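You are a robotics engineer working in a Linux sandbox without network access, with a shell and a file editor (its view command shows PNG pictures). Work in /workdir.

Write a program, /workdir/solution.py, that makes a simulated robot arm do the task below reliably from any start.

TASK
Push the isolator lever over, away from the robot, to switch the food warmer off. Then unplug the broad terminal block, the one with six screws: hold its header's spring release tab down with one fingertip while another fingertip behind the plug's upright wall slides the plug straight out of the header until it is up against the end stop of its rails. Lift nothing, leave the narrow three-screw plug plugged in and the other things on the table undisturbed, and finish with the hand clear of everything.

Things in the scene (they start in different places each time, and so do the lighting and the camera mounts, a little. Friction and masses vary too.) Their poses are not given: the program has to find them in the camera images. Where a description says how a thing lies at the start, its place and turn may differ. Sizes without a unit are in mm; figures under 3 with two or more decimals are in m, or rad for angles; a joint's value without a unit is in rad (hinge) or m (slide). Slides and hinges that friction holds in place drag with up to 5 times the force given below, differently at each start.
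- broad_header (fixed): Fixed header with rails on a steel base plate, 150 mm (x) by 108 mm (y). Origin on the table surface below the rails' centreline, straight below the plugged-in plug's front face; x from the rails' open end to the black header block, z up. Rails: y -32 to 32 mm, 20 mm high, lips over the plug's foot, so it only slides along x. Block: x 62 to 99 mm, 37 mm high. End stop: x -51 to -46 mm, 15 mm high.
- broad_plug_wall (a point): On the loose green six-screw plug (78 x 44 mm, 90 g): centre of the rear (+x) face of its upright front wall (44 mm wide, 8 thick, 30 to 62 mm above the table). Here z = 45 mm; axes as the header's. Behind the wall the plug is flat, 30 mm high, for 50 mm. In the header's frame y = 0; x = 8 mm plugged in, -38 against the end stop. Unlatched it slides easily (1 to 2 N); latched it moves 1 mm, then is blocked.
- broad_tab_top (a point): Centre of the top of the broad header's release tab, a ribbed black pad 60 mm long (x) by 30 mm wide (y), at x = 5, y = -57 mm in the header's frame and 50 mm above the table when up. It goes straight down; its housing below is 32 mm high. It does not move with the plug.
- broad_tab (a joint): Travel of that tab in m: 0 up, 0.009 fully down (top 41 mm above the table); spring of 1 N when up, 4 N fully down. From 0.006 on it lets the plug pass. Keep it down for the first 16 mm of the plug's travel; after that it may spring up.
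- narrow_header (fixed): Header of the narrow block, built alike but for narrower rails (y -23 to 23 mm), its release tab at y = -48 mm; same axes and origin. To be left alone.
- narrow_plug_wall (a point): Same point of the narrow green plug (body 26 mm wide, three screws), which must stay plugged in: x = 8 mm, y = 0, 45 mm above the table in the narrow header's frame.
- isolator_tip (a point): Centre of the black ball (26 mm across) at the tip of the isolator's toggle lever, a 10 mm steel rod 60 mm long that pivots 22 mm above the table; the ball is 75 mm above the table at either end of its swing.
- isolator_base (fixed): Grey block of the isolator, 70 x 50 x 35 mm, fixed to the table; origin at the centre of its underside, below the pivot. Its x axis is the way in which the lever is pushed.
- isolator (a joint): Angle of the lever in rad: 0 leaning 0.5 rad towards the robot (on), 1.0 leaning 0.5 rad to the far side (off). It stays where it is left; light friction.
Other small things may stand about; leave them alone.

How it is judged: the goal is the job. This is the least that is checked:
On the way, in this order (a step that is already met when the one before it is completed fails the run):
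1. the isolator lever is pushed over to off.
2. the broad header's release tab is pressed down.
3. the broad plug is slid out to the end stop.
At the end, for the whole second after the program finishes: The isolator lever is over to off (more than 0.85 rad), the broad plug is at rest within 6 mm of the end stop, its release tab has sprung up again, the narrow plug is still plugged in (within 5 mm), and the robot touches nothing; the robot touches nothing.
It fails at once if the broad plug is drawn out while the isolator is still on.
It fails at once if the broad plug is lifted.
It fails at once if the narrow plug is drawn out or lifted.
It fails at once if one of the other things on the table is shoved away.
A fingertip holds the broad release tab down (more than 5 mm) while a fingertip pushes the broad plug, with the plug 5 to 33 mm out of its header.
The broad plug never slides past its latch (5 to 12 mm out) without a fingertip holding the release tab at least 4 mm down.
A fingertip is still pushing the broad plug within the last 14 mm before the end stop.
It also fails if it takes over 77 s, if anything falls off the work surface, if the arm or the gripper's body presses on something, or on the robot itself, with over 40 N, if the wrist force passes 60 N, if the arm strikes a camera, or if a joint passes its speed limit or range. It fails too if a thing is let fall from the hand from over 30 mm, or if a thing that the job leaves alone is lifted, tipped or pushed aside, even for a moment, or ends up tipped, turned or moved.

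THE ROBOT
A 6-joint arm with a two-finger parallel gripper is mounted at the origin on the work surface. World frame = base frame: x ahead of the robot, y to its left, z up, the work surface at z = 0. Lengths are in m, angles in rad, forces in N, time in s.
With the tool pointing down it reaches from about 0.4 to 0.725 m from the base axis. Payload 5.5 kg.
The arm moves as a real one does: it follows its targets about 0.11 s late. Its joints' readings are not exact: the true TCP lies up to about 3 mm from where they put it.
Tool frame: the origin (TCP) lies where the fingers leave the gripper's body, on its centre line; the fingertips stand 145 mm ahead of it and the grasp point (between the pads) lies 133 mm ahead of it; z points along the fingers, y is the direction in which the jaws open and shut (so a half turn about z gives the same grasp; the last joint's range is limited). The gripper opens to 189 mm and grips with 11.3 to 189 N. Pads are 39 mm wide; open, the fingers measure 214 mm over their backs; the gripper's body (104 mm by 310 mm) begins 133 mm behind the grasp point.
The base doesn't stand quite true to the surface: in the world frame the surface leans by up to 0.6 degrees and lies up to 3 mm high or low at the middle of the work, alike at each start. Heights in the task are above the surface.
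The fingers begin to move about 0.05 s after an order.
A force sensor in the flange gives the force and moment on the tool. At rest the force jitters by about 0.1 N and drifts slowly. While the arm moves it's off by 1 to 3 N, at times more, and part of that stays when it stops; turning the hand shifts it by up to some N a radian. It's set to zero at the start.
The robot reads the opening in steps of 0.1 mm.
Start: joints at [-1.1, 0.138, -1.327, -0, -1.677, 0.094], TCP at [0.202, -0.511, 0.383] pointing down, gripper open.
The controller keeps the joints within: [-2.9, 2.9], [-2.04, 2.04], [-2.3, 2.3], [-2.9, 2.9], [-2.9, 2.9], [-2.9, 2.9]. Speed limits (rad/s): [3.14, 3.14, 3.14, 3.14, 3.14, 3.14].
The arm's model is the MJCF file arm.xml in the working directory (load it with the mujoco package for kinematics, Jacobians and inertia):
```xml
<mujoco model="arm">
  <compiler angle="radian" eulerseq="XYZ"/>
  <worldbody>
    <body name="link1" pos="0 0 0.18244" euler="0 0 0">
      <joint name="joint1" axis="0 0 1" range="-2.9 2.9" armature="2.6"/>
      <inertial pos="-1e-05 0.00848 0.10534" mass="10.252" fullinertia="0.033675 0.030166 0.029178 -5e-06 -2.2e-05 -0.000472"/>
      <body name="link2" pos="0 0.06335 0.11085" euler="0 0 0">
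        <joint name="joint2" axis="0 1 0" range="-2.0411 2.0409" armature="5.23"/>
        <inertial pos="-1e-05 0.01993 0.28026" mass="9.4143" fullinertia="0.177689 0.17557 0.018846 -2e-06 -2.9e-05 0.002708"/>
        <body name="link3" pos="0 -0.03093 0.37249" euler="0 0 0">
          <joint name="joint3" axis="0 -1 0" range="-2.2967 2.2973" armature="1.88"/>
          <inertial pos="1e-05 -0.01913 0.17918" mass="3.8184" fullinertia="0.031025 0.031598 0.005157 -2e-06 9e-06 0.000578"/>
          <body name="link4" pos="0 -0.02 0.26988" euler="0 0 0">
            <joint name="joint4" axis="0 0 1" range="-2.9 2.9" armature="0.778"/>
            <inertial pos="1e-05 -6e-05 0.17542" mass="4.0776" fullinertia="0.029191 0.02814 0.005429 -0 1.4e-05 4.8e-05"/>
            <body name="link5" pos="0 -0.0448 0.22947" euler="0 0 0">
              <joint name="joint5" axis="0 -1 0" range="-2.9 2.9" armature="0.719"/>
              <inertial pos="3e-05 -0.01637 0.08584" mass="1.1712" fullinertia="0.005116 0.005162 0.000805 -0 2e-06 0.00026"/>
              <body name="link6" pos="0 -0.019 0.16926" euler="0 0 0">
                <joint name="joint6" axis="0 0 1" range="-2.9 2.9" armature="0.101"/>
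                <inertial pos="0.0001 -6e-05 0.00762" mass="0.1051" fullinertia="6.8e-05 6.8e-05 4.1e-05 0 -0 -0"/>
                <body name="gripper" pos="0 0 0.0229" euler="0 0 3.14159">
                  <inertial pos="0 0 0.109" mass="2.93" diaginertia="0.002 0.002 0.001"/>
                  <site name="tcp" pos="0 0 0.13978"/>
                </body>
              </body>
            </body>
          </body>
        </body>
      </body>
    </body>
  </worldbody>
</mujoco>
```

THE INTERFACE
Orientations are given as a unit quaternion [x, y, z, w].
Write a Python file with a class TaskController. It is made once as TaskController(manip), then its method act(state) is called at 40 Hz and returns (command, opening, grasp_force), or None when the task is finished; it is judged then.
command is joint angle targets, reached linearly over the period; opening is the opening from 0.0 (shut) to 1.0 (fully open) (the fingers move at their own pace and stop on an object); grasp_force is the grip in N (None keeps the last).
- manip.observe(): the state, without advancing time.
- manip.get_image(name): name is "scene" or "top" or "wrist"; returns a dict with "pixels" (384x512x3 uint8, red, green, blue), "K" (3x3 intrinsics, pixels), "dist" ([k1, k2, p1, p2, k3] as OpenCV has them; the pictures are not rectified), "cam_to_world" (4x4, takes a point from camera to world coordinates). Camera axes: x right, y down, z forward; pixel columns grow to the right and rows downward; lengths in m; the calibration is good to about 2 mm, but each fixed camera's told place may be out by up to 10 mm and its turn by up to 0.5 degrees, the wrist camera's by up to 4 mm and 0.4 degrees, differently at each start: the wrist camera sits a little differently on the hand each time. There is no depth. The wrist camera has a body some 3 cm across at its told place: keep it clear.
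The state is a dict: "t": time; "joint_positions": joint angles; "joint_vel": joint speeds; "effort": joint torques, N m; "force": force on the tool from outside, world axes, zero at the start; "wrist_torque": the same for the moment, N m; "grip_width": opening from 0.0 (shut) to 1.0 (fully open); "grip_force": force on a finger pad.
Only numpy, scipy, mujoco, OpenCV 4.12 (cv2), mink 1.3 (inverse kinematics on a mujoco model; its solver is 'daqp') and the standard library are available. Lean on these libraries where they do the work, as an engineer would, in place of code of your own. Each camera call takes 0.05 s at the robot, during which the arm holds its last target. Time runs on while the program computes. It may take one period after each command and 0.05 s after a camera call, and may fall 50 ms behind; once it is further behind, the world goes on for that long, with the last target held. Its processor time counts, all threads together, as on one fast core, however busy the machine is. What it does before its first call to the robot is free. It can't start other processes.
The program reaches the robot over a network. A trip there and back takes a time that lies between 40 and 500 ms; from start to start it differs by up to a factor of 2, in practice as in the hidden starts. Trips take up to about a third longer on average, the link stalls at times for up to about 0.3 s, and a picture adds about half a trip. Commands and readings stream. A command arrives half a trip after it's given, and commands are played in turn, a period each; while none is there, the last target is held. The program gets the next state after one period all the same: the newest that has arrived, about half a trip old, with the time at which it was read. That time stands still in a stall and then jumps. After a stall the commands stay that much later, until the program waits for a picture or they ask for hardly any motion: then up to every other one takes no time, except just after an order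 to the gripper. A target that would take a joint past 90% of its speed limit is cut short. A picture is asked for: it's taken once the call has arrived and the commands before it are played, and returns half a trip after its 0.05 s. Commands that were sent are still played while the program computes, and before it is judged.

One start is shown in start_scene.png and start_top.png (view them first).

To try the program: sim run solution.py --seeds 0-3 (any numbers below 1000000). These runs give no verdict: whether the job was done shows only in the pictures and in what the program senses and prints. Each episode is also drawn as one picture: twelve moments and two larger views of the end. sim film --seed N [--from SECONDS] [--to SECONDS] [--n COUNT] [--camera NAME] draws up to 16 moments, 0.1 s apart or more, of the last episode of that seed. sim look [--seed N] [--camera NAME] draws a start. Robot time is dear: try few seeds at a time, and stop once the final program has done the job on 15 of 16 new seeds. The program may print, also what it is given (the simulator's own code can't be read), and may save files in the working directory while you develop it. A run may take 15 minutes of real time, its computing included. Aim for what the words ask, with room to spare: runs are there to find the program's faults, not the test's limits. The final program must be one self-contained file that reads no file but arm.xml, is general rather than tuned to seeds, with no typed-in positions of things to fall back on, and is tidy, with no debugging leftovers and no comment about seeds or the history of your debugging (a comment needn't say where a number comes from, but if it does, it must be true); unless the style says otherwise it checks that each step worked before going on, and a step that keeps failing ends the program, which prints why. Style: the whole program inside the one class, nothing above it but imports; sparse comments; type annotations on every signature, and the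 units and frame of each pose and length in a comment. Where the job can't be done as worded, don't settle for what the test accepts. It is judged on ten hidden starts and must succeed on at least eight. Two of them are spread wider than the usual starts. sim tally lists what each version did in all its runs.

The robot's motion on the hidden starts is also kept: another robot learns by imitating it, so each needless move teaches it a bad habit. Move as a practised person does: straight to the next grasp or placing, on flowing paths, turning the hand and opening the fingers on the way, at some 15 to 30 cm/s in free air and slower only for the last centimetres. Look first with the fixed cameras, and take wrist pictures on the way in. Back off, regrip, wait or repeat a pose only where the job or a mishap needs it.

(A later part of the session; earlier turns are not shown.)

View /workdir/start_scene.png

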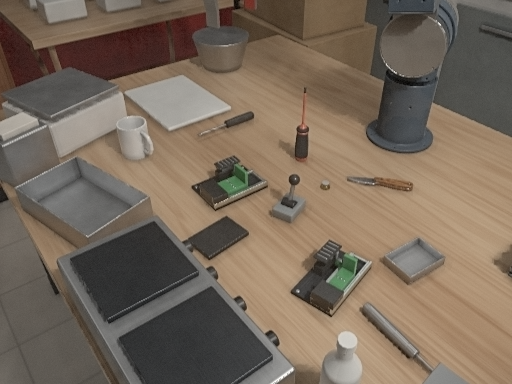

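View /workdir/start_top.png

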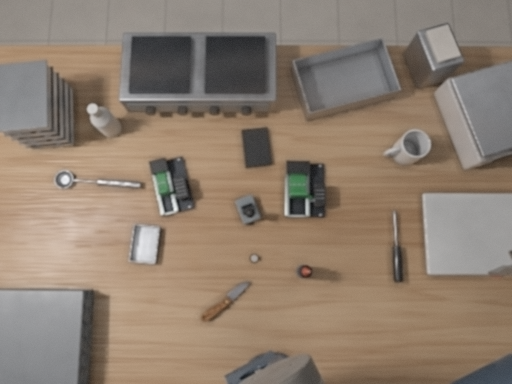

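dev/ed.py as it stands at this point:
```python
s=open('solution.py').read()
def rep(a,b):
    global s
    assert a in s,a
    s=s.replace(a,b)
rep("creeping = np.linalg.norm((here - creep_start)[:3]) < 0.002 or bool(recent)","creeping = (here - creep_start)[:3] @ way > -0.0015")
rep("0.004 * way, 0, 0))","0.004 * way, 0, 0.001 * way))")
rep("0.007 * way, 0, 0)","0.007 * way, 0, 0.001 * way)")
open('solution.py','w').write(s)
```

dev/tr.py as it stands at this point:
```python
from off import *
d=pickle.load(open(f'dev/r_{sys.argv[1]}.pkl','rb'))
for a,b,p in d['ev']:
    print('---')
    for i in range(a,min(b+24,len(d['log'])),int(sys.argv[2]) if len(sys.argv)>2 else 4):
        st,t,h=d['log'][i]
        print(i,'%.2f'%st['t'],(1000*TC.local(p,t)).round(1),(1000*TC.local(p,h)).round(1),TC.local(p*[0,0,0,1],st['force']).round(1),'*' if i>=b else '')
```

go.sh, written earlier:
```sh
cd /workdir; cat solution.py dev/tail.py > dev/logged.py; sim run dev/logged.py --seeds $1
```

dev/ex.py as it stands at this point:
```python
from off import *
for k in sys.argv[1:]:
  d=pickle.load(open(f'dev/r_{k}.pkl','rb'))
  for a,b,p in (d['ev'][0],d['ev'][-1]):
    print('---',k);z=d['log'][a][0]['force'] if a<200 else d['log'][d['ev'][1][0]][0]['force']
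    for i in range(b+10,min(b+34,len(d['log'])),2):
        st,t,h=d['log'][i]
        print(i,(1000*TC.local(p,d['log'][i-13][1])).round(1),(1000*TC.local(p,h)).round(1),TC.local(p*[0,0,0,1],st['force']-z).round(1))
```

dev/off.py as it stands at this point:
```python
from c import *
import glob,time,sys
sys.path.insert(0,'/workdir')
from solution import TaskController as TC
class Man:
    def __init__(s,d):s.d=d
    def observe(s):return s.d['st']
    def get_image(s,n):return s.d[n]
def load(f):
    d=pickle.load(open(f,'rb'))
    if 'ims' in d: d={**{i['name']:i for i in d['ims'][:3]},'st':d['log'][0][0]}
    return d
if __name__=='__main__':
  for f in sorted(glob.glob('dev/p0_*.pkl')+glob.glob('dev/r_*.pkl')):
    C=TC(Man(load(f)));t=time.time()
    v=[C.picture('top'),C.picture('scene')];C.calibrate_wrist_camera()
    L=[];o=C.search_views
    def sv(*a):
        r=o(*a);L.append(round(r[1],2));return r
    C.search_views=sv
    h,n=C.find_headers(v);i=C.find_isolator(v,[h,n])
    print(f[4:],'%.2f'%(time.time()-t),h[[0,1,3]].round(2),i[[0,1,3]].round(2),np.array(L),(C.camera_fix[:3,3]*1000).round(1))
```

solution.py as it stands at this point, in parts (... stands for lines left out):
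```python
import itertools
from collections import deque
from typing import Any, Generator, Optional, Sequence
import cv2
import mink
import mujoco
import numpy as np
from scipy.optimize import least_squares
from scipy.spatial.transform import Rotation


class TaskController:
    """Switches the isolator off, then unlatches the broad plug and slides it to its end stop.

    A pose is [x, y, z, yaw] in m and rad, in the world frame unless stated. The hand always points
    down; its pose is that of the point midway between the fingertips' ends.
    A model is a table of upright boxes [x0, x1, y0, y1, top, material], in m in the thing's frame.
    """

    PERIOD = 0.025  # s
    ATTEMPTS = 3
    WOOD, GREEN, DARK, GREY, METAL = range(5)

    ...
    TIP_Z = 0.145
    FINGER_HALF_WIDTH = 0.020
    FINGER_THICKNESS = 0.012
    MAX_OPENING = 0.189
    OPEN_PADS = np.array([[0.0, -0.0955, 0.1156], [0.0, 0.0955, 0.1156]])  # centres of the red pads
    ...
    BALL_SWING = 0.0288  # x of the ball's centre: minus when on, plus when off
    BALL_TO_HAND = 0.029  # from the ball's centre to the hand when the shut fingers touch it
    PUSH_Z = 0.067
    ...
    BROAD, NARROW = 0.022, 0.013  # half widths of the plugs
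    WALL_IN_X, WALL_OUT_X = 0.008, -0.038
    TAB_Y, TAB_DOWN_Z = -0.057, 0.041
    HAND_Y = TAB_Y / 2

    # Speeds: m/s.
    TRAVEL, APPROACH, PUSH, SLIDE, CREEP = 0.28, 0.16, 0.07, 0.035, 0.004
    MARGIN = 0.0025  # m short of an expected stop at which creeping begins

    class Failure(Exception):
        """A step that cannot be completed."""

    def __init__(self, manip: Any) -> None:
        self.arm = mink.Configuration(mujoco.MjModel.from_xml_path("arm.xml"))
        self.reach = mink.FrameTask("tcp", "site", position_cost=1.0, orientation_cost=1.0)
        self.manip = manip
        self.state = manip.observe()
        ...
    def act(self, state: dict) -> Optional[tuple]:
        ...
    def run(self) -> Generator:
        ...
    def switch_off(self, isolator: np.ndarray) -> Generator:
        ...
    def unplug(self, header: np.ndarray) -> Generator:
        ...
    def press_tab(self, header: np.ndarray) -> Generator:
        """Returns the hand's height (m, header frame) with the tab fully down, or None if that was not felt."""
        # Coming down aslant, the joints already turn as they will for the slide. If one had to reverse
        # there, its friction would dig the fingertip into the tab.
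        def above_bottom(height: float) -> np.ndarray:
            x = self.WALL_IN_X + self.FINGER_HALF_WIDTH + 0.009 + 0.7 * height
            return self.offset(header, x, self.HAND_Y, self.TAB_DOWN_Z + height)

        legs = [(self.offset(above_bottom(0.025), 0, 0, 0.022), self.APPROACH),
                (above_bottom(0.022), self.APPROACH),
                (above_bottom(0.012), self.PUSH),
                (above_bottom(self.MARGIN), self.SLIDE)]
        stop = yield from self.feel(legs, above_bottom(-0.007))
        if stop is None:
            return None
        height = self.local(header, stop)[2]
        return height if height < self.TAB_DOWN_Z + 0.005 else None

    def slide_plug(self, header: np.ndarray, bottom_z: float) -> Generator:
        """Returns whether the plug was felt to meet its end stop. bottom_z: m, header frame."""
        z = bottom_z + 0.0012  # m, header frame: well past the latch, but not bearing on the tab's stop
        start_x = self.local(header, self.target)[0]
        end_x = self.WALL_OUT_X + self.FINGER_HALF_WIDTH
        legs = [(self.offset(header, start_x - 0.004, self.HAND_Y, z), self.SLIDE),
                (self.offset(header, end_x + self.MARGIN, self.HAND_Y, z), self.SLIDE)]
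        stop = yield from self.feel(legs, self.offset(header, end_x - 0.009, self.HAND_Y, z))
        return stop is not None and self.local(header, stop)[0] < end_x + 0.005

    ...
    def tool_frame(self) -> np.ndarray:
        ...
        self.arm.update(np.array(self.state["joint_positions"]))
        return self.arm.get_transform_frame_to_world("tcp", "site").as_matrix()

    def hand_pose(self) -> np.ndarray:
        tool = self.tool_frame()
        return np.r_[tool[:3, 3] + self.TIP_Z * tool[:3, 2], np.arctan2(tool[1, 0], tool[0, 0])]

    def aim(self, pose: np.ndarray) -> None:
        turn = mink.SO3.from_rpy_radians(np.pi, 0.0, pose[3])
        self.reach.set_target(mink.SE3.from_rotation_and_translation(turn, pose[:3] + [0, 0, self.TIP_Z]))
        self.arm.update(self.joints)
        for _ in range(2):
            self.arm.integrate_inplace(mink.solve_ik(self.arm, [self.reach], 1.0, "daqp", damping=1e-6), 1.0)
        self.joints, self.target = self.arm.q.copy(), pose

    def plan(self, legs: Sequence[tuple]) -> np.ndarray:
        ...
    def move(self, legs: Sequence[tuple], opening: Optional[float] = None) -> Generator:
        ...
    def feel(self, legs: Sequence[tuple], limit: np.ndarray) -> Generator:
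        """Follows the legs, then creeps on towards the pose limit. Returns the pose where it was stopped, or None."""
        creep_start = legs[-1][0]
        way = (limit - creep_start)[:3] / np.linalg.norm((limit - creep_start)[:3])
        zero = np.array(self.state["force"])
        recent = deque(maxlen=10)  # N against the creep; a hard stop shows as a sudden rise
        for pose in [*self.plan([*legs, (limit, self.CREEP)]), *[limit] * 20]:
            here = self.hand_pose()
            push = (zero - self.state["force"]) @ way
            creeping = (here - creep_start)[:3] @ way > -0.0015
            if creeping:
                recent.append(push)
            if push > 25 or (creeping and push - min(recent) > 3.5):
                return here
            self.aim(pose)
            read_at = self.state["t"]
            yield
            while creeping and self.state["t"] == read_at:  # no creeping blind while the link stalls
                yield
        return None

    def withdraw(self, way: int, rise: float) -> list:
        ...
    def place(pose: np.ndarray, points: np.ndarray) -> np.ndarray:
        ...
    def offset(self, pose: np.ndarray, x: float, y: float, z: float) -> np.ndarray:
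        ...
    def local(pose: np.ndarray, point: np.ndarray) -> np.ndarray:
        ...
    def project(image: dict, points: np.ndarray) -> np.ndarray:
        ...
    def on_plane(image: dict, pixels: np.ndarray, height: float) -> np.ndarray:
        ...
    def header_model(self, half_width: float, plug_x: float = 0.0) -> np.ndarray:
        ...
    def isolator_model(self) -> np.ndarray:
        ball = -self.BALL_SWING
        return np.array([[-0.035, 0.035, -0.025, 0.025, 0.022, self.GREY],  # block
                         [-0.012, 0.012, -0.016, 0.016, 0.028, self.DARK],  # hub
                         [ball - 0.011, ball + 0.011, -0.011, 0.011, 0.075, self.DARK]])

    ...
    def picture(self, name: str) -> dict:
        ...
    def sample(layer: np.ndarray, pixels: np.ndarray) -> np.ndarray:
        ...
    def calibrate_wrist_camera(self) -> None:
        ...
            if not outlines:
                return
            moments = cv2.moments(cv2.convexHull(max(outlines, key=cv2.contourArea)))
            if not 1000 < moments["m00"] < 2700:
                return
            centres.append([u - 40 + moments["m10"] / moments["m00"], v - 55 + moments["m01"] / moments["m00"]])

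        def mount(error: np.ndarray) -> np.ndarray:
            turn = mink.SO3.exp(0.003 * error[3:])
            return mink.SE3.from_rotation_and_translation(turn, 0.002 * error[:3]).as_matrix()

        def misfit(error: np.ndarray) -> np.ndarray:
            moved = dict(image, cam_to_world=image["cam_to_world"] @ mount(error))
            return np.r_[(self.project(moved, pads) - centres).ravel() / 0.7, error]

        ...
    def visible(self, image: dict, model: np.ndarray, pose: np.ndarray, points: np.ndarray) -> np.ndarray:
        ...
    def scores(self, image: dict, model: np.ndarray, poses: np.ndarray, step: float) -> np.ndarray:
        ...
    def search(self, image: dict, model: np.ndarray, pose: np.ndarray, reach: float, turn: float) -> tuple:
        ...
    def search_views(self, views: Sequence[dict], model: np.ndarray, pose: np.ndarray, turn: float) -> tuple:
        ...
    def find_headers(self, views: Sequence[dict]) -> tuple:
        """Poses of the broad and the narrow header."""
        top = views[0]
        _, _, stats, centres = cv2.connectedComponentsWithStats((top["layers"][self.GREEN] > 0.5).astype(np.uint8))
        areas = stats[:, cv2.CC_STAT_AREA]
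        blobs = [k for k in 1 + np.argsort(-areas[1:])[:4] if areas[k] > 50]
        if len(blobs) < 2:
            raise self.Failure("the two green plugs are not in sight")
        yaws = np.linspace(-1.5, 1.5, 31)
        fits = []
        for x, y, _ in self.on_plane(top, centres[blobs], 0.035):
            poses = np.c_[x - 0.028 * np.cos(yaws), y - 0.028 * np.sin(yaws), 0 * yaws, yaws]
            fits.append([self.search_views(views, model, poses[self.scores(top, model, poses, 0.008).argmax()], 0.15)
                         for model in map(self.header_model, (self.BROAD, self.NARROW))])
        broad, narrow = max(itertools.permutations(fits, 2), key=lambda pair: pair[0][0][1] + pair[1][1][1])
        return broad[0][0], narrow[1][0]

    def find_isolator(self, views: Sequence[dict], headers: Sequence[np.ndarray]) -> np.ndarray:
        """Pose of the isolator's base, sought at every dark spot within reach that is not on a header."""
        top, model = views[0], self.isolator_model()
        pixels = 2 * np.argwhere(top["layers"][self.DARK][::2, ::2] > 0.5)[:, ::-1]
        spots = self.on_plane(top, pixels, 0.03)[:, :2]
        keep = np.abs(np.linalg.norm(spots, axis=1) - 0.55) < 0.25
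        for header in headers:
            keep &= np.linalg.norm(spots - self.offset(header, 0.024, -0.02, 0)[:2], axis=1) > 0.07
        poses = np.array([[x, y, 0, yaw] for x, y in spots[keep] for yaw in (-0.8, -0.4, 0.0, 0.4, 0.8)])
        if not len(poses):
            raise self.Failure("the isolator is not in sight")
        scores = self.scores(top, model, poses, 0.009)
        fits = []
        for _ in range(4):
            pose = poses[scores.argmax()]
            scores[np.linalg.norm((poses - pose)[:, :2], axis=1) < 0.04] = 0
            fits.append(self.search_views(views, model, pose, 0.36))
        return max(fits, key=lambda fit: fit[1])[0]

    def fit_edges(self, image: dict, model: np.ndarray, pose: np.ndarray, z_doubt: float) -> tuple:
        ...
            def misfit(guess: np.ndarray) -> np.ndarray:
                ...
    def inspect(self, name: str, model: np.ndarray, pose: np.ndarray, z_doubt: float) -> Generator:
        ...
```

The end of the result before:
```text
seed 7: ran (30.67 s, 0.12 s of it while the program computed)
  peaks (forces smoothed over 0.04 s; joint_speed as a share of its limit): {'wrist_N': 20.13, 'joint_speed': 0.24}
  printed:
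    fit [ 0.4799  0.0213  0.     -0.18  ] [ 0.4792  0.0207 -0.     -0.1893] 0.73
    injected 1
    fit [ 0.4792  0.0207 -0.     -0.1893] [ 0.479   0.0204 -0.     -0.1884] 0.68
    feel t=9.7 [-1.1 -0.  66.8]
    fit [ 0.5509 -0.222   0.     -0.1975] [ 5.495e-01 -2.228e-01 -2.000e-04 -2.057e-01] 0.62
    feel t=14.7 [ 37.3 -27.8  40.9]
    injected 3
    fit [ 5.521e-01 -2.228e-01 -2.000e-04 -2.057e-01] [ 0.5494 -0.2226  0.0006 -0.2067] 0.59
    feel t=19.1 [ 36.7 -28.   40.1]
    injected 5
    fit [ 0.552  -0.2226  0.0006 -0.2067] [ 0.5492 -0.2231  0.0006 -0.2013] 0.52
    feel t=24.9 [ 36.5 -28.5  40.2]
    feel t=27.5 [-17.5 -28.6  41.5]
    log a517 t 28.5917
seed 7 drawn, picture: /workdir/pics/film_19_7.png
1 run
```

```bash
cd /workdir; cat > dev/ed.py <<'E'
s=open('solution.py').read()
def rep(a,b):
    global s
    assert a in s,a
    s=s.replace(a,b)
rep('''        # Coming down aslant, the joints already turn as they will for the slide. If one had to reverse
        # there, its friction would dig the fingertip into the tab.
        def above_bottom(height: float) -> np.ndarray:
''','''
        def above_bottom(height: float) -> np.ndarray:
            """Hand pose at a height (m) over the fully pressed tab, on a line slanting towards the wall."""
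''')
rep('''        legs = [(self.offset(above_bottom(0.025)''','''        # Coming down aslant, the joints already turn as they will for the slide. If one had to reverse
        # there, its friction would dig the fingertip into the tab.
        legs = [(self.offset(above_bottom(0.025)''')
rep('''  # m, header frame: well past the latch, but not bearing on the tab's stop
        start_x = self.local(header, self.target)[0]
''','''  # well past the latch, but not bearing on the tab's stop
        start_x = self.local(header, self.target)[0]  # m, header frame, as are z and end_x
''')
rep('''    def aim(self, pose: np.ndarray) -> None:
''','''    def aim(self, pose: np.ndarray) -> None:
        """Makes the hand pose the next command."""
''')
rep('''        """Follows the legs, then creeps on towards the pose limit. Returns the pose where it was stopped, or None."""''',
'''        """Follows the legs, then creeps on towards the pose limit. Returns the pose it was stopped at, or None."""''')
rep('''        def mount(error: np.ndarray) -> np.ndarray:
''','''        def mount(error: np.ndarray) -> np.ndarray:
            """error: shift in units of 2 mm and turn in units of 3 mrad, camera frame."""
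''')
rep('''        return np.array([[-0.035, 0.035, -0.025, 0.025, 0.022, self.GREY],  # block''','''        return np.array([[-0.035, 0.035, -0.025, 0.025, 0.022, self.GREY],  # block''')
rep("0.075, self.DARK]])","0.075, self.DARK]])  # ball, switched on")
rep("    MARGIN = 0.0025  # m short of an expected stop at which creeping begins\n","\n    MARGIN = 0.0025  # m short of an expected stop at which creeping begins\n    STOP_RISE, BLOCKED = 3.5, 25.0  # N: sudden rise that tells of a hard stop; push that ends any feeling move\n")
rep("  # N against the creep; a hard stop shows as a sudden rise","  # latest pushes against the creep, N")
rep("if push > 25 or (creeping and push - min(recent) > 3.5):","if push > self.BLOCKED or (creeping and push - min(recent) > self.STOP_RISE):")
rep("    A model is a table","    Bare lengths are in m along the axes of the pose they are applied to.\n    A model is a table")
open('solution.py','w').write(s)
E
python dev/ed.py; sed -n 1,225p solution.py; awk 'length>120' solution.py
sh dev/go.sh 100-107 > dev/out.txt; grep -v 'drawn\|printed' dev/out.txt | sed 's/(forces.*limit)//'; K=$(grep -o 'log ....' dev/out.txt | cut -c5-); python dev/chk.py $K
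```

View /workdir/dev/v.png

```text
import itertools
from collections import deque
from typing import Any, Generator, Optional, Sequence

import cv2
import mink
import mujoco
import numpy as np
from scipy.optimize import least_squares
from scipy.spatial.transform import Rotation


class TaskController:
    """Switches the isolator off, then unlatches the broad plug and slides it to its end stop.

    A pose is [x, y, z, yaw] in m and rad, in the world frame unless stated. The hand always points
    down; its pose is that of the point midway between the fingertips' ends.
    Bare lengths are in m along the axes of the pose they are applied to.
    A model is a table of upright boxes [x0, x1, y0, y1, top, material], in m in the thing's frame.
    """

    PERIOD = 0.025  # s
    ATTEMPTS = 3
    WOOD, GREEN, DARK, GREY, METAL = range(5)

    # Hand: m, tool frame.
    TIP_Z = 0.145
    FINGER_HALF_WIDTH = 0.020
    FINGER_THICKNESS = 0.012
    MAX_OPENING = 0.189
    OPEN_PADS = np.array([[0.0, -0.0955, 0.1156], [0.0, 0.0955, 0.1156]])  # centres of the red pads

    # Isolator: m, isolator frame.
    BALL_SWING = 0.0288  # x of the ball's centre: minus when on, plus when off
    BALL_TO_HAND = 0.029  # from the ball's centre to the hand when the shut fingers touch it
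    PUSH_Z = 0.067

    # Header: m, header frame.
    BROAD, NARROW = 0.022, 0.013  # half widths of the plugs
    WALL_IN_X, WALL_OUT_X = 0.008, -0.038
    TAB_Y, TAB_DOWN_Z = -0.057, 0.041
    HAND_Y = TAB_Y / 2

    # Speeds: m/s.
    TRAVEL, APPROACH, PUSH, SLIDE, CREEP = 0.28, 0.16, 0.07, 0.035, 0.004

    MARGIN = 0.0025  # m short of an expected stop at which creeping begins
    STOP_RISE, BLOCKED = 3.5, 25.0  # N: sudden rise that tells of a hard stop; push that ends any feeling move

    class Failure(Exception):
        """A step that cannot be completed."""

    def __init__(self, manip: Any) -> None:
        self.arm = mink.Configuration(mujoco.MjModel.from_xml_path("arm.xml"))
        self.reach = mink.FrameTask("tcp", "site", position_cost=1.0, orientation_cost=1.0)
        self.manip = manip
        self.state = manip.observe()
        self.joints = np.array(self.state["joint_positions"])  # last joint target, rad
        self.target = self.hand_pose()  # last commanded hand pose
        self.opening = self.MAX_OPENING  # m
        self.camera_fix = np.eye(4)  # true wrist camera in the frame of the told one, m
        self.job = self.run()

    def act(self, state: dict) -> Optional[tuple]:
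        self.state = state
        try:
            next(self.job)
        except StopIteration:
            return None
        except self.Failure as failure:
            print(f"Giving up: {failure}")
            return None
        return self.joints, self.opening / self.MAX_OPENING, 15.0

    # The job

    def run(self) -> Generator:
        views = [self.picture("top"), self.picture("scene")]
        self.calibrate_wrist_camera()
        header, narrow = self.find_headers(views)
        isolator = self.find_isolator(views, [header, narrow])
        yield from self.switch_off(isolator)
        yield from self.unplug(header)

    def switch_off(self, isolator: np.ndarray) -> Generator:
        """Pushes the ball over with shut fingers. isolator: rough pose of its base."""
        start_x = -self.BALL_SWING - self.BALL_TO_HAND - 0.014  # m, isolator frame, as is end_x
        end_x = self.BALL_SWING - self.BALL_TO_HAND
        view = self.offset(isolator, start_x, 0, 0.17)
        # Keeping the starting height until overhead clears tall things on the table.
        legs = [(np.r_[view[:2], self.target[2], view[3]], self.TRAVEL)]
        for _ in range(self.ATTEMPTS):
            yield from self.move([*legs, (view, self.TRAVEL)], opening=0.0)
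            isolator = yield from self.inspect("isolator", self.isolator_model(), isolator, z_doubt=0.0002)
            legs = [(self.offset(isolator, start_x, 0, self.PUSH_Z), self.APPROACH),
                    (self.offset(isolator, end_x - self.MARGIN, 0, self.PUSH_Z), self.PUSH)]
            stop = yield from self.feel(legs, self.offset(isolator, end_x + 0.008, 0, self.PUSH_Z))
            if stop is not None and self.local(isolator, stop)[0] > end_x - 0.005:
                return
            legs = self.withdraw(-1, 0.05)
        yield from self.move(legs)
        raise self.Failure("the isolator lever was not felt to reach its off position")

    def unplug(self, header: np.ndarray) -> Generator:
        """One fingertip holds the tab down, the other pulls the wall. header: rough pose of the broad one."""
        view = self.offset(header, -0.03, self.HAND_Y, 0.13)
        legs = self.withdraw(-1, 0.05)
        for _ in range(self.ATTEMPTS):
            yield from self.move([*legs, (view, self.TRAVEL)], opening=-self.TAB_Y - self.FINGER_THICKNESS)
            header = yield from self.inspect("broad header", self.header_model(self.BROAD), header, z_doubt=0.004)
            bottom_z = yield from self.press_tab(header)
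            done = bottom_z is not None and (yield from self.slide_plug(header, bottom_z))
            legs = self.withdraw(1, 0.07)
            if done:
                yield from self.move(legs)
                return
        yield from self.move(legs)
        raise self.Failure("the release tab was not felt to bottom out" if bottom_z is None
                           else "the broad plug was not felt to reach its end stop")

    def press_tab(self, header: np.ndarray) -> Generator:
        """Returns the hand's height (m, header frame) with the tab fully down, or None if that was not felt."""

        def above_bottom(height: float) -> np.ndarray:
            """Hand pose at a height (m) over the fully pressed tab, on a line slanting towards the wall."""
            x = self.WALL_IN_X + self.FINGER_HALF_WIDTH + 0.009 + 0.7 * height
            return self.offset(header, x, self.HAND_Y, self.TAB_DOWN_Z + height)

        # Coming down aslant, the joints already turn as they will for the slide. If one had to reverse
        # there, its friction would dig the fingertip into the tab.
        legs = [(self.offset(above_bottom(0.025), 0, 0, 0.022), self.APPROACH),
                (above_bottom(0.022), self.APPROACH),
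                (above_bottom(0.012), self.PUSH),
                (above_bottom(self.MARGIN), self.SLIDE)]
        stop = yield from self.feel(legs, above_bottom(-0.007))
        if stop is None:
            return None
        height = self.local(header, stop)[2]
        return height if height < self.TAB_DOWN_Z + 0.005 else None

    def slide_plug(self, header: np.ndarray, bottom_z: float) -> Generator:
        """Returns whether the plug was felt to meet its end stop. bottom_z: m, header frame."""
        z = bottom_z + 0.0012  # well past the latch, but not bearing on the tab's stop
        start_x = self.local(header, self.target)[0]  # m, header frame, as are z and end_x
        end_x = self.WALL_OUT_X + self.FINGER_HALF_WIDTH
        legs = [(self.offset(header, start_x - 0.004, self.HAND_Y, z), self.SLIDE),
                (self.offset(header, end_x + self.MARGIN, self.HAND_Y, z), self.SLIDE)]
        stop = yield from self.feel(legs, self.offset(header, end_x - 0.009, self.HAND_Y, z))
        return stop is not None and self.local(header, stop)[0] < end_x + 0.005

    # Motion

    def tool_frame(self) -> np.ndarray:
        """4x4 pose of the TCP as the joints read, m, world frame."""
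        self.arm.update(np.array(self.state["joint_positions"]))
        return self.arm.get_transform_frame_to_world("tcp", "site").as_matrix()

    def hand_pose(self) -> np.ndarray:
        tool = self.tool_frame()
        return np.r_[tool[:3, 3] + self.TIP_Z * tool[:3, 2], np.arctan2(tool[1, 0], tool[0, 0])]

    def aim(self, pose: np.ndarray) -> None:
        """Makes the hand pose the next command."""
        turn = mink.SO3.from_rpy_radians(np.pi, 0.0, pose[3])
        self.reach.set_target(mink.SE3.from_rotation_and_translation(turn, pose[:3] + [0, 0, self.TIP_Z]))
        self.arm.update(self.joints)
        for _ in range(2):
            self.arm.integrate_inplace(mink.solve_ik(self.arm, [self.reach], 1.0, "daqp", damping=1e-6), 1.0)
        self.joints, self.target = self.arm.q.copy(), pose

    def plan(self, legs: Sequence[tuple]) -> np.ndarray:
        """Hand poses, one a period, along straight legs (pose, m/s) with corners and speed changes rounded."""
        poses = np.array([self.target] + [pose for pose, _ in legs])
        steps = np.diff(poses, axis=0)
        spans = np.maximum(np.linalg.norm(steps[:, :3], axis=1) / [speed for _, speed in legs], np.abs(steps[:, 3]))
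        times = np.r_[0, np.cumsum(spans)]
        window = np.hanning(19)[1:-1]
        margin = len(window) - 1
        ticks = self.PERIOD * np.arange(1 - margin, np.ceil(times[-1] / self.PERIOD) + margin + 1)
        return np.column_stack([np.convolve(np.interp(ticks, times, column), window / window.sum(), "valid")
                                for column in poses.T])

    def move(self, legs: Sequence[tuple], opening: Optional[float] = None) -> Generator:
        """opening: m, ordered once the hand has left where it was."""
        start = self.target
        for pose in self.plan(legs):
            if opening is not None and np.linalg.norm((pose - start)[:3]) > 0.03:
                self.opening = opening
            self.aim(pose)
            yield

    def feel(self, legs: Sequence[tuple], limit: np.ndarray) -> Generator:
        """Follows the legs, then creeps on towards the pose limit. Returns the pose it was stopped at, or None."""
        creep_start = legs[-1][0]
        way = (limit - creep_start)[:3] / np.linalg.norm((limit - creep_start)[:3])
        zero = np.array(self.state["force"])
        recent = deque(maxlen=10)  # latest pushes against the creep, N
        for pose in [*self.plan([*legs, (limit, self.CREEP)]), *[limit] * 20]:
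            here = self.hand_pose()
            push = (zero - self.state["force"]) @ way
            creeping = (here - creep_start)[:3] @ way > -0.0015
            if creeping:
                recent.append(push)
            if push > self.BLOCKED or (creeping and push - min(recent) > self.STOP_RISE):
                return here
            self.aim(pose)
            read_at = self.state["t"]
            yield
            while creeping and self.state["t"] == read_at:  # no creeping blind while the link stalls
                yield
        return None

    def withdraw(self, way: int, rise: float) -> list:
        """Legs that leave a contact along the hand's x axis (way: 1 or -1) and only then rise (m).

        The target first steps back at once to break the joints' friction, or the fingers would rub upwards.
        """
        self.aim(self.offset(self.target, 0.004 * way, 0, 0.001 * way))
        return [(self.offset(self.target, 0.007 * way, 0, 0.001 * way), self.SLIDE),
                (self.offset(self.target, 0.010 * way, 0, rise), self.APPROACH)]

    # Frames

    @staticmethod
    def place(pose: np.ndarray, points: np.ndarray) -> np.ndarray:
seed 100: ran (19.01 s, 0.13 s of it while the program computed)
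  peaks : {'wrist_N': 28.52, 'joint_speed': 0.44}
    fit [0.4365 0.04   0.     0.2225] [ 0.4348  0.0388 -0.      0.2003] 0.54
    feel t=8.0 [-0.1  0.5 64.8]
    fit [ 0.5232  0.1841  0.     -0.3371] [ 0.5213  0.1831  0.0019 -0.3325] 0.67
    feel t=12.5 [ 37.2 -28.4  41.1]
    feel t=15.3 [-17.8 -28.7  42.5]
    log 4fef t 16.3667
seed 101: ran (18.97 s, 0.14 s of it while the program computed)
  peaks : {'wrist_N': 22.23, 'joint_speed': 0.23}
    fit [ 0.4875 -0.0109  0.     -0.0263] [ 0.4876 -0.0112 -0.     -0.02  ] 0.63
    feel t=7.3 [-0.1  0.  66.9]
    fit [ 0.5378 -0.1919  0.      0.0287] [ 0.5352 -0.1939  0.0019  0.0567] 0.56
    feel t=12.7 [ 35.8 -28.5  39. ]
    feel t=15.3 [-17.2 -28.5  40.4]
    log d70b t 16.375
seed 102: ran (17.42 s, 0.13 s of it while the program computed)
  peaks : {'wrist_N': 23.16, 'joint_speed': 0.34}
    fit [0.4412 0.0884 0.     0.3583] [ 0.4402  0.0869 -0.      0.3577] 0.54
    feel t=6.9 [-0.   0.1 66.9]
    fit [ 0.507   0.3091  0.     -0.1375] [ 0.5057  0.3088  0.0029 -0.1489] 0.62
    feel t=11.6 [ 36.9 -28.4  40.7]
    feel t=14.2 [-17.9 -28.7  42.1]
    log 5140 t 15.2917
seed 103: ran (17.69 s, 0.17 s of it while the program computed)
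  peaks : {'wrist_N': 25.37, 'joint_speed': 0.31}
    fit [ 0.4478  0.0269  0.     -0.1979] [ 0.4484  0.0261  0.     -0.204 ] 0.71
    feel t=7.1 [-1.5 -1.  64.9]
    fit [ 0.5664 -0.222   0.      0.2608] [ 5.651e-01 -2.226e-01 -2.000e-04  2.365e-01] 0.66
    feel t=11.9 [ 37.3 -28.6  41.1]
    feel t=14.5 [-17.4 -28.5  42.5]
    log c865 t 15.5833
seed 104: ran (18.17 s, 0.13 s of it while the program computed)
  peaks : {'wrist_N': 15.85, 'joint_speed': 0.23}
    fit [ 0.5184  0.0346  0.     -0.01  ] [ 0.5189  0.0325 -0.     -0.0613] 0.51
    feel t=6.8 [-1.2  0.1 66.6]
    fit [ 0.6012  0.1734  0.     -0.31  ] [ 0.6008  0.1707  0.0036 -0.27  ] 0.65
    feel t=11.8 [ 36.1 -28.5  39.7]
    feel t=14.6 [-18.5 -28.7  41. ]
    log 95d2 t 15.675
seed 105: ran (18.12 s, 0.13 s of it while the program computed)
  peaks : {'wrist_N': 23.46, 'joint_speed': 0.24}
    fit [0.4713 0.007  0.     0.1375] [ 0.4713  0.0065 -0.      0.0917] 0.74
    feel t=6.9 [-0.6 -0.  65.9]
    fit [ 0.571   0.2402  0.     -0.0137] [ 0.5679  0.2384  0.0035 -0.011 ] 0.57
    feel t=12.1 [ 36.5 -28.5  40.1]
    feel t=14.9 [-18.2 -28.7  41.5]
    log d2ce t 15.975
seed 106: ran (17.95 s, 0.13 s of it while the program computed)
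  peaks : {'wrist_N': 26.3, 'joint_speed': 0.27}
    fit [ 0.4403  0.0794  0.     -0.2571] [ 0.4404  0.0771 -0.     -0.2682] 0.72
    feel t=6.4 [-3.3 -0.1 66.7]
    fit [ 0.4734 -0.223   0.     -0.0367] [ 4.718e-01 -2.229e-01 -1.000e-04 -4.560e-02] 0.66
    feel t=11.6 [ 36.9 -28.6  40.5]
    feel t=14.7 [-19.2 -28.5  41.8]
    log 3b9d t 15.775
seed 107: ran (17.18 s, 0.18 s of it while the program computed)
  peaks : {'wrist_N': 17.18, 'joint_speed': 0.26}
    fit [ 0.4808 -0.0386  0.      0.5992] [ 0.4808 -0.0382 -0.      0.5457] 0.55
    feel t=6.3 [-0.8  0.1 66.9]
    fit [0.5902 0.3042 0.     0.1396] [0.5873 0.3025 0.003  0.1592] 0.67
    feel t=11.3 [ 37.2 -28.4  41.1]
    feel t=13.9 [-17.5 -28.4  42.4]
    log 0610 t 14.9917
8 run
4fef nose x 34.5 tab travel in slide 7.4..7.5 y dev 0.8 Fz max 14 exit Fz min -2.2 stopF 19 nev 3
d70b nose x 35.0 tab travel in slide 7.4..7.7 y dev 0.2 Fz max 14 exit Fz min -1.5 stopF 14 nev 3
5140 nose x 34.5 tab travel in slide 7.5..7.7 y dev 0.5 Fz max 12 exit Fz min -3.0 stopF 12 nev 3
c865 nose x 34.0 tab travel in slide 7.5..7.7 y dev 0.1 Fz max 12 exit Fz min -2.1 stopF 12 nev 3
95d2 nose x 33.5 tab travel in slide 7.4..7.7 y dev 0.4 Fz max 13 exit Fz min -1.8 stopF 14 nev 3
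d2ce nose x 33.5 tab travel in slide 7.4..7.7 y dev 0.3 Fz max 13 exit Fz min -2.5 stopF 13 nev 3
3b9d nose x 33.5 tab travel in slide 7.5..7.6 y dev 0.4 Fz max 13 exit Fz min -2.6 stopF 14 nev 3
0610 nose x 34.5 tab travel in slide 7.5..7.7 y dev 0.2 Fz max 12 exit Fz min -2.4 stopF 12 nev 3
```

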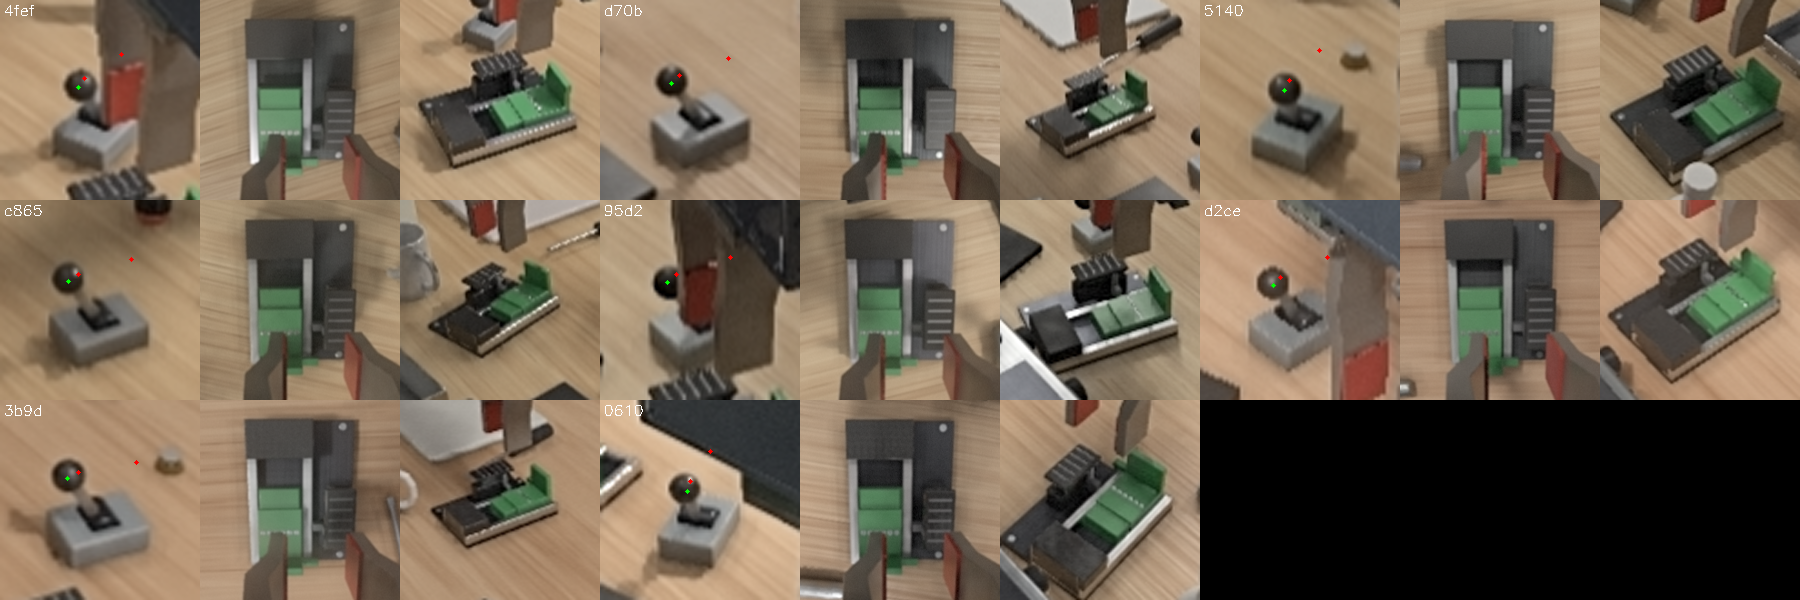

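```bash
cd /workdir; python dev/tr.py 3b9d 3 | sed -n 18,44p; OMP_NUM_THREADS=1 python dev/off.py | grep r_
cat > dev/df.py <<'E'
from off import *
o=[]
for k in sys.argv[1:]:
    d=pickle.load(open(f'dev/r_{k}.pkl','rb'));a=d['ims'][1]['pixels'];b=d['ims'][-3]['pixels']
    g=lambda x:cv2.GaussianBlur(cv2.cvtColor(x,cv2.COLOR_RGB2GRAY),(0,0),.8)
    o.append(np.dstack([g(a),g(a),g(b)]))
cv2.imwrite('dev/v.png',np.vstack([np.hstack(o[:4]),np.hstack(o[4:])]))
E
python dev/df.py $(grep -o 'log ....' dev/out.txt | cut -c5-)
cat > dev/sc.py <<'E'
from off import *
for f in sorted(glob.glob('dev/r_*.pkl')):
    d=pickle.load(open(f,'rb'));C=TC(Man(load(f)));r=[]
    for (i,p,q),m in zip(d['fits'],(C.isolator_model(),C.header_model(.022))):
        im=d['ims'][i];C.manip=Man({'wrist':im});C.camera_fix=im['fix'];W=C.picture('wrist')
        r+=[C.search(W,m,p,.021,.21)[1]]
    print(f,np.round(r,2),'narrow %.2f'%C.search(W,C.header_model(.013),p,.021,.21)[1])
E
python dev/sc.py
```

View /workdir/dev/v.png

```text
168 5.47 [-45.2   0.   67. ] [-66.   -0.3  66. ] [-1.7 -0.7 -0.4] 
171 5.54 [-39.9   0.   67. ] [-63.2  -2.1  63.1] [-3.6 -2.  -1.8] 
174 5.62 [-34.7   0.   67. ] [-57.8  -2.   63.5] [-8.3 -1.5  7.9] 
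177 5.69 [-29.4  -0.   67. ] [-52.   -1.8  64. ] [-6.2 -0.8  4.9] 
180 5.77 [-24.2   0.   67. ] [-46.3  -1.6  64.2] [-6.2 -2.1  3.6] 
183 5.84 [-18.9   0.   67. ] [-40.2  -1.1  64.9] [-5.1 -1.9  2.7] 
186 5.92 [-13.7   0.   67. ] [-34.1  -0.7  65.5] [-3.6 -2.2  2.5] 
189 5.99 [-8.8  0.  67. ] [-28.2  -0.4  66. ] [-3.5 -1.9  1.9] 
192 6.07 [-5.2 -0.  67. ] [-22.5  -0.3  66.4] [-3.4 -2.9  1.9] 
195 6.14 [-3.  0. 67.] [-17.1  -0.2  66.5] [-3.  -2.6  0.2] 
198 6.22 [-2.2  0.  67. ] [-12.1  -0.2  66.5] [-3.  -1.4 -1.9] 
201 6.29 [-1.8  0.  67. ] [-7.8 -0.2 66.6] [-3.6 -1.4 -2.3] 
204 6.37 [-1.5  0.  67. ] [-4.8 -0.1 66.7] [-3.1 -1.4 -2.4] 
207 6.44 [-5.3  0.  66. ] [-3.3 -0.1 66.7] [-10.2  -0.6  -2.4] *
210 6.52 [-5.5  0.  66. ] [-3.  -0.2 66.5] [-19.2  -0.    4.2] *
213 6.59 [-6.1  0.  65.9] [-2.8 -0.2 66.4] [-24.3  -0.7   7.7] *
216 6.67 [-7.5  0.  65.8] [-2.8 -0.1 66.5] [-25.5  -1.8   1.1] *
219 6.74 [-9.5  0.  66.6] [-2.9 -0.1 66.9] [-23.4  -2.  -11.1] *
222 6.82 [-11.4   0.   70.3] [-3.1 -0.1 67. ] [-14.7  -1.1 -12.9] *
225 6.89 [-12.8   0.   78. ] [-3.4  0.1 67.5] [-6.5 -2.4 -4.9] *
228 6.97 [-13.7  -0.   88.7] [-3.7  0.7 68.7] [-1.1 -1.8 -0.5] *
---
296 8.67 [-28.6 -30.9 130.1] [-28.3 -24.7 131.4] [-1.8 -3.8  0.2] 
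299 9.00 [-28.  -30.9 129.8] [-28.4 -30.3 130.5] [-2.2 -1.7 -0.1] 
302 9.07 [-25.4 -30.8 128.5] [-28.4 -30.5 130.3] [-2.2 -1.8  0.3] 
305 9.15 [-19.5 -30.6 125.5] [-28.5 -30.6 130.2] [-2.3 -1.7  0.3] 
308 9.22 [-10.5 -30.4 120.9] [-28.3 -30.7 130. ] [-2.5 -1.6  0.4] 
r_0610.pkl 0.21 [0.59 0.3  0.17] [ 0.49 -0.04  0.51] [0.77 0.73 0.68 0.81 0.78 0.45 0.5  0.53] [-0.8  1.4 -1.8]
r_3b9d.pkl 0.18 [ 0.47 -0.23 -0.05] [ 0.44  0.07 -0.28] [0.84 0.8  0.72 0.83 0.8  0.48 0.52 0.44] [ 0.8 -1.   1.1]
r_450e.pkl 0.18 [ 0.55  0.28 -0.28] [0.47 0.05 0.34] [0.8  0.78 0.74 0.85 0.79 0.53 0.42 0.47] [-0.4 -1.8 -2. ]
r_4fef.pkl 0.17 [ 0.52  0.18 -0.34] [0.43 0.03 0.21] [0.79 0.75 0.69 0.8  0.73 0.4  0.45 0.41] [ 0.3 -1.8  0.6]
r_5140.pkl 0.18 [ 0.51  0.32 -0.14] [0.45 0.1  0.36] [0.8  0.78 0.59 0.66 0.77 0.46 0.44 0.45] [ 0.5  2.5 -2.6]
r_6320.pkl 0.18 [ 0.59  0.21 -0.04] [ 0.44 -0.06 -0.49] [0.73 0.69 0.64 0.76 0.66 0.52 0.42 0.44] [-0.9 -0.1  1.8]
r_7c96.pkl 0.19 [ 0.48  0.29 -0.3 ] [0.45 0.09 0.39] [0.74 0.74 0.6  0.74 0.8  0.52 0.45 0.44] [ 0.1  1.5 -3.2]
r_8ffd.pkl 0.19 [ 0.57  0.25 -0.35] [0.5  0.03 0.16] [0.77 0.75 0.67 0.79 0.78 0.54 0.5  0.43] [-0.3 -1.9 -0.3]
r_95d2.pkl 0.18 [ 0.59  0.18 -0.19] [ 0.52  0.04 -0.08] [0.69 0.68 0.72 0.85 0.77 0.49 0.37 0.55] [ 0.2 -1.5 -0.1]
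r_9e95.pkl 0.21 [ 0.47 -0.09  0.28] [0.44 0.02 0.13] [0.83 0.78 0.72 0.85 0.8  0.35 0.51 0.41] [ 2.1 -1.1  0.4]
r_a517.pkl 0.19 [ 0.55 -0.22 -0.2 ] [ 0.48  0.03 -0.18] [0.72 0.67 0.6  0.73 0.76 0.49 0.41 0.48] [ 1.  -0.5  0.5]
r_c865.pkl 0.21 [ 0.57 -0.21  0.23] [ 0.45  0.04 -0.17] [0.86 0.82 0.71 0.85 0.78 0.48 0.56 0.36] [-1.5 -1.4 -0.7]
r_d2ce.pkl 0.19 [0.57 0.25 0.01] [0.48 0.01 0.12] [0.72 0.69 0.65 0.79 0.77 0.41 0.47 0.55] [-2.4  1.  -0. ]
r_d70b.pkl 0.20 [ 0.54 -0.19  0.05] [ 0.5  -0.01 -0.  ] [0.77 0.75 0.62 0.73 0.78 0.44 0.44 0.47] [-0.6 -1.2 -0.2]
r_e65a.pkl 0.21 [ 0.42 -0.21 -0.19] [ 0.46 -0.09  0.21] [0.85 0.8  0.75 0.86 0.8  0.41 0.45 0.46] [-0.6  3.  -1.5]
r_ecdf.pkl 0.20 [ 0.54 -0.16  0.05] [ 0.45 -0.06  0.28] [0.85 0.79 0.74 0.86 0.8  0.42 0.47 0.47] [0.6 0.2 0.6]
dev/r_0610.pkl [0.77 0.81] narrow 0.71
dev/r_3b9d.pkl [0.71 0.74] narrow 0.66
dev/r_450e.pkl [0.79 0.83] narrow 0.70
dev/r_4fef.pkl [0.72 0.74] narrow 0.65
dev/r_5140.pkl [0.75 0.77] narrow 0.69
dev/r_6320.pkl [0.78 0.79] narrow 0.66
dev/r_7c96.pkl [0.76 0.78] narrow 0.70
dev/r_8ffd.pkl [0.8  0.75] narrow 0.65
dev/r_95d2.pkl [0.71 0.8 ] narrow 0.71
dev/r_9e95.pkl [0.68 0.74] narrow 0.64
dev/r_a517.pkl [0.75 0.32] narrow 0.34
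dev/r_c865.pkl [0.65 0.76] narrow 0.65
dev/r_d2ce.pkl [0.78 0.8 ] narrow 0.70
dev/r_d70b.pkl [0.78 0.79] narrow 0.69
dev/r_e65a.pkl [0.77 0.75] narrow 0.66
dev/r_ecdf.pkl [0.75 0.82] narrow 0.72
```

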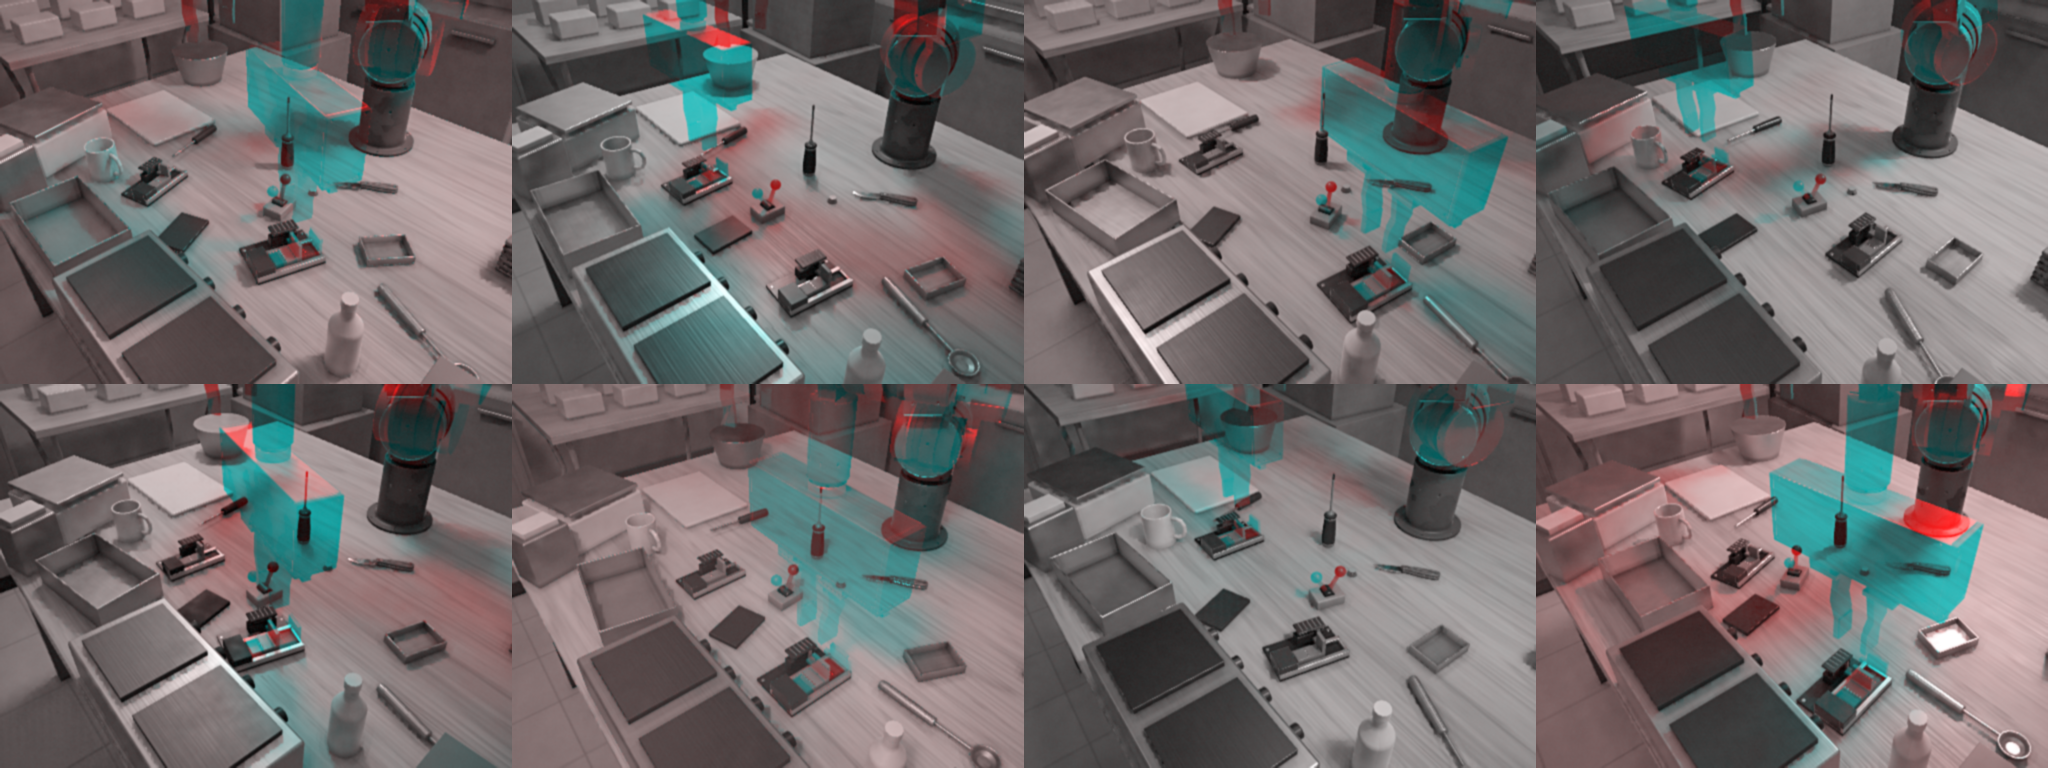

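```bash
cd /workdir; cat > dev/ed.py <<'E'
s=open('solution.py').read()
def rep(a,b):
    global s
    assert a in s,a
    s=s.replace(a,b)
rep("BALL_TO_HAND = 0.029","BALL_TO_HAND = 0.030")
rep("MARGIN = 0.0025","MARGIN = 0.003")
rep("self.BALL_TO_HAND - 0.014","self.BALL_TO_HAND - 0.013")
rep("end_x + 0.008, 0","end_x + 0.009, 0")
rep("[0] > end_x - 0.005","[0] > end_x - 0.0045")
a=s.index("        fits = []\n        for x, y, _ in");b=s.index("    def find_isolator")
s=s[:a]+'''        as_broad, as_narrow = {}, {}
        for blob, (x, y, _) in zip(blobs, self.on_plane(top, centres[blobs], 0.035)):
            poses = np.c_[x - 0.028 * np.cos(yaws), y - 0.028 * np.sin(yaws), 0 * yaws, yaws]
            for fits, half_width in ((as_broad, self.BROAD), (as_narrow, self.NARROW)):
                model = self.header_model(half_width)
                fits[blob] = self.search_views(views, model, poses[self.scores(top, model, poses, 0.008).argmax()], 0.15)

        def merit(pair: tuple) -> float:
            broad, narrow = pair
            return as_broad[broad][1] + as_narrow[narrow][1] + 0.1 * (areas[broad] > areas[narrow])

        broad, narrow = max(itertools.permutations(blobs, 2), key=merit)
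        return as_broad[broad][0], as_narrow[narrow][0]

'''+s[b:]
rep('''                fits[blob] = self.search_views(views, model, poses[self.scores(top, model, poses, 0.008).argmax()], 0.15)
''','''                guess = poses[self.scores(top, model, poses, 0.008).argmax()]
                fits[blob] = self.search_views(views, model, guess, 0.15)
''')
open('solution.py','w').write(s)
E
OMP_NUM_THREADS=1 python dev/off.py | cut -d' ' -f1,3- > dev/a.txt; python dev/ed.py; OMP_NUM_THREADS=1 python dev/off.py | cut -d' ' -f1,3- | diff - dev/a.txt && echo same && sim run solution.py --seeds 200-207 | sed 's/(forces.*limit)//'
```

```text
same
seed 200: ran (17.4 s, 0.16 s of it while the program computed)
  peaks : {'wrist_N': 22.08, 'joint_speed': 0.24}
seed 201: ran (18.18 s, 0.14 s of it while the program computed)
  peaks : {'wrist_N': 28.36, 'joint_speed': 0.26}
seed 202: ran (17.32 s, 0.15 s of it while the program computed)
  peaks : {'wrist_N': 23.98, 'joint_speed': 0.21}
seed 203: ran (16.65 s, 0.14 s of it while the program computed)
  peaks : {'wrist_N': 21.18, 'joint_speed': 0.25}
seed 204: ran (18.01 s, 0.11 s of it while the program computed)
  peaks : {'wrist_N': 26.24, 'joint_speed': 0.45}
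seed 205: ran (17.61 s, 0.12 s of it while the program computed)
  peaks : {'wrist_N': 16.21, 'joint_speed': 0.24}
seed 206: ran (17.93 s, 0.12 s of it while the program computed)
  peaks : {'wrist_N': 26.88, 'joint_speed': 0.31}
seed 207: ran (17.73 s, 0.13 s of it while the program computed)
  peaks : {'wrist_N': 24.03, 'joint_speed': 0.23}
seed 200 drawn, picture: /workdir/pics/film_35_200.png
seed 201 drawn, picture: /workdir/pics/film_35_201.png
seed 202 drawn, picture: /workdir/pics/film_35_202.png
seed 203 drawn, picture: /workdir/pics/film_35_203.png
seed 204 drawn, picture: /workdir/pics/film_35_204.png
seed 205 drawn, picture: /workdir/pics/film_35_205.png
seed 206 drawn, picture: /workdir/pics/film_35_206.png
seed 207 drawn, picture: /workdir/pics/film_35_207.png
8 run
```

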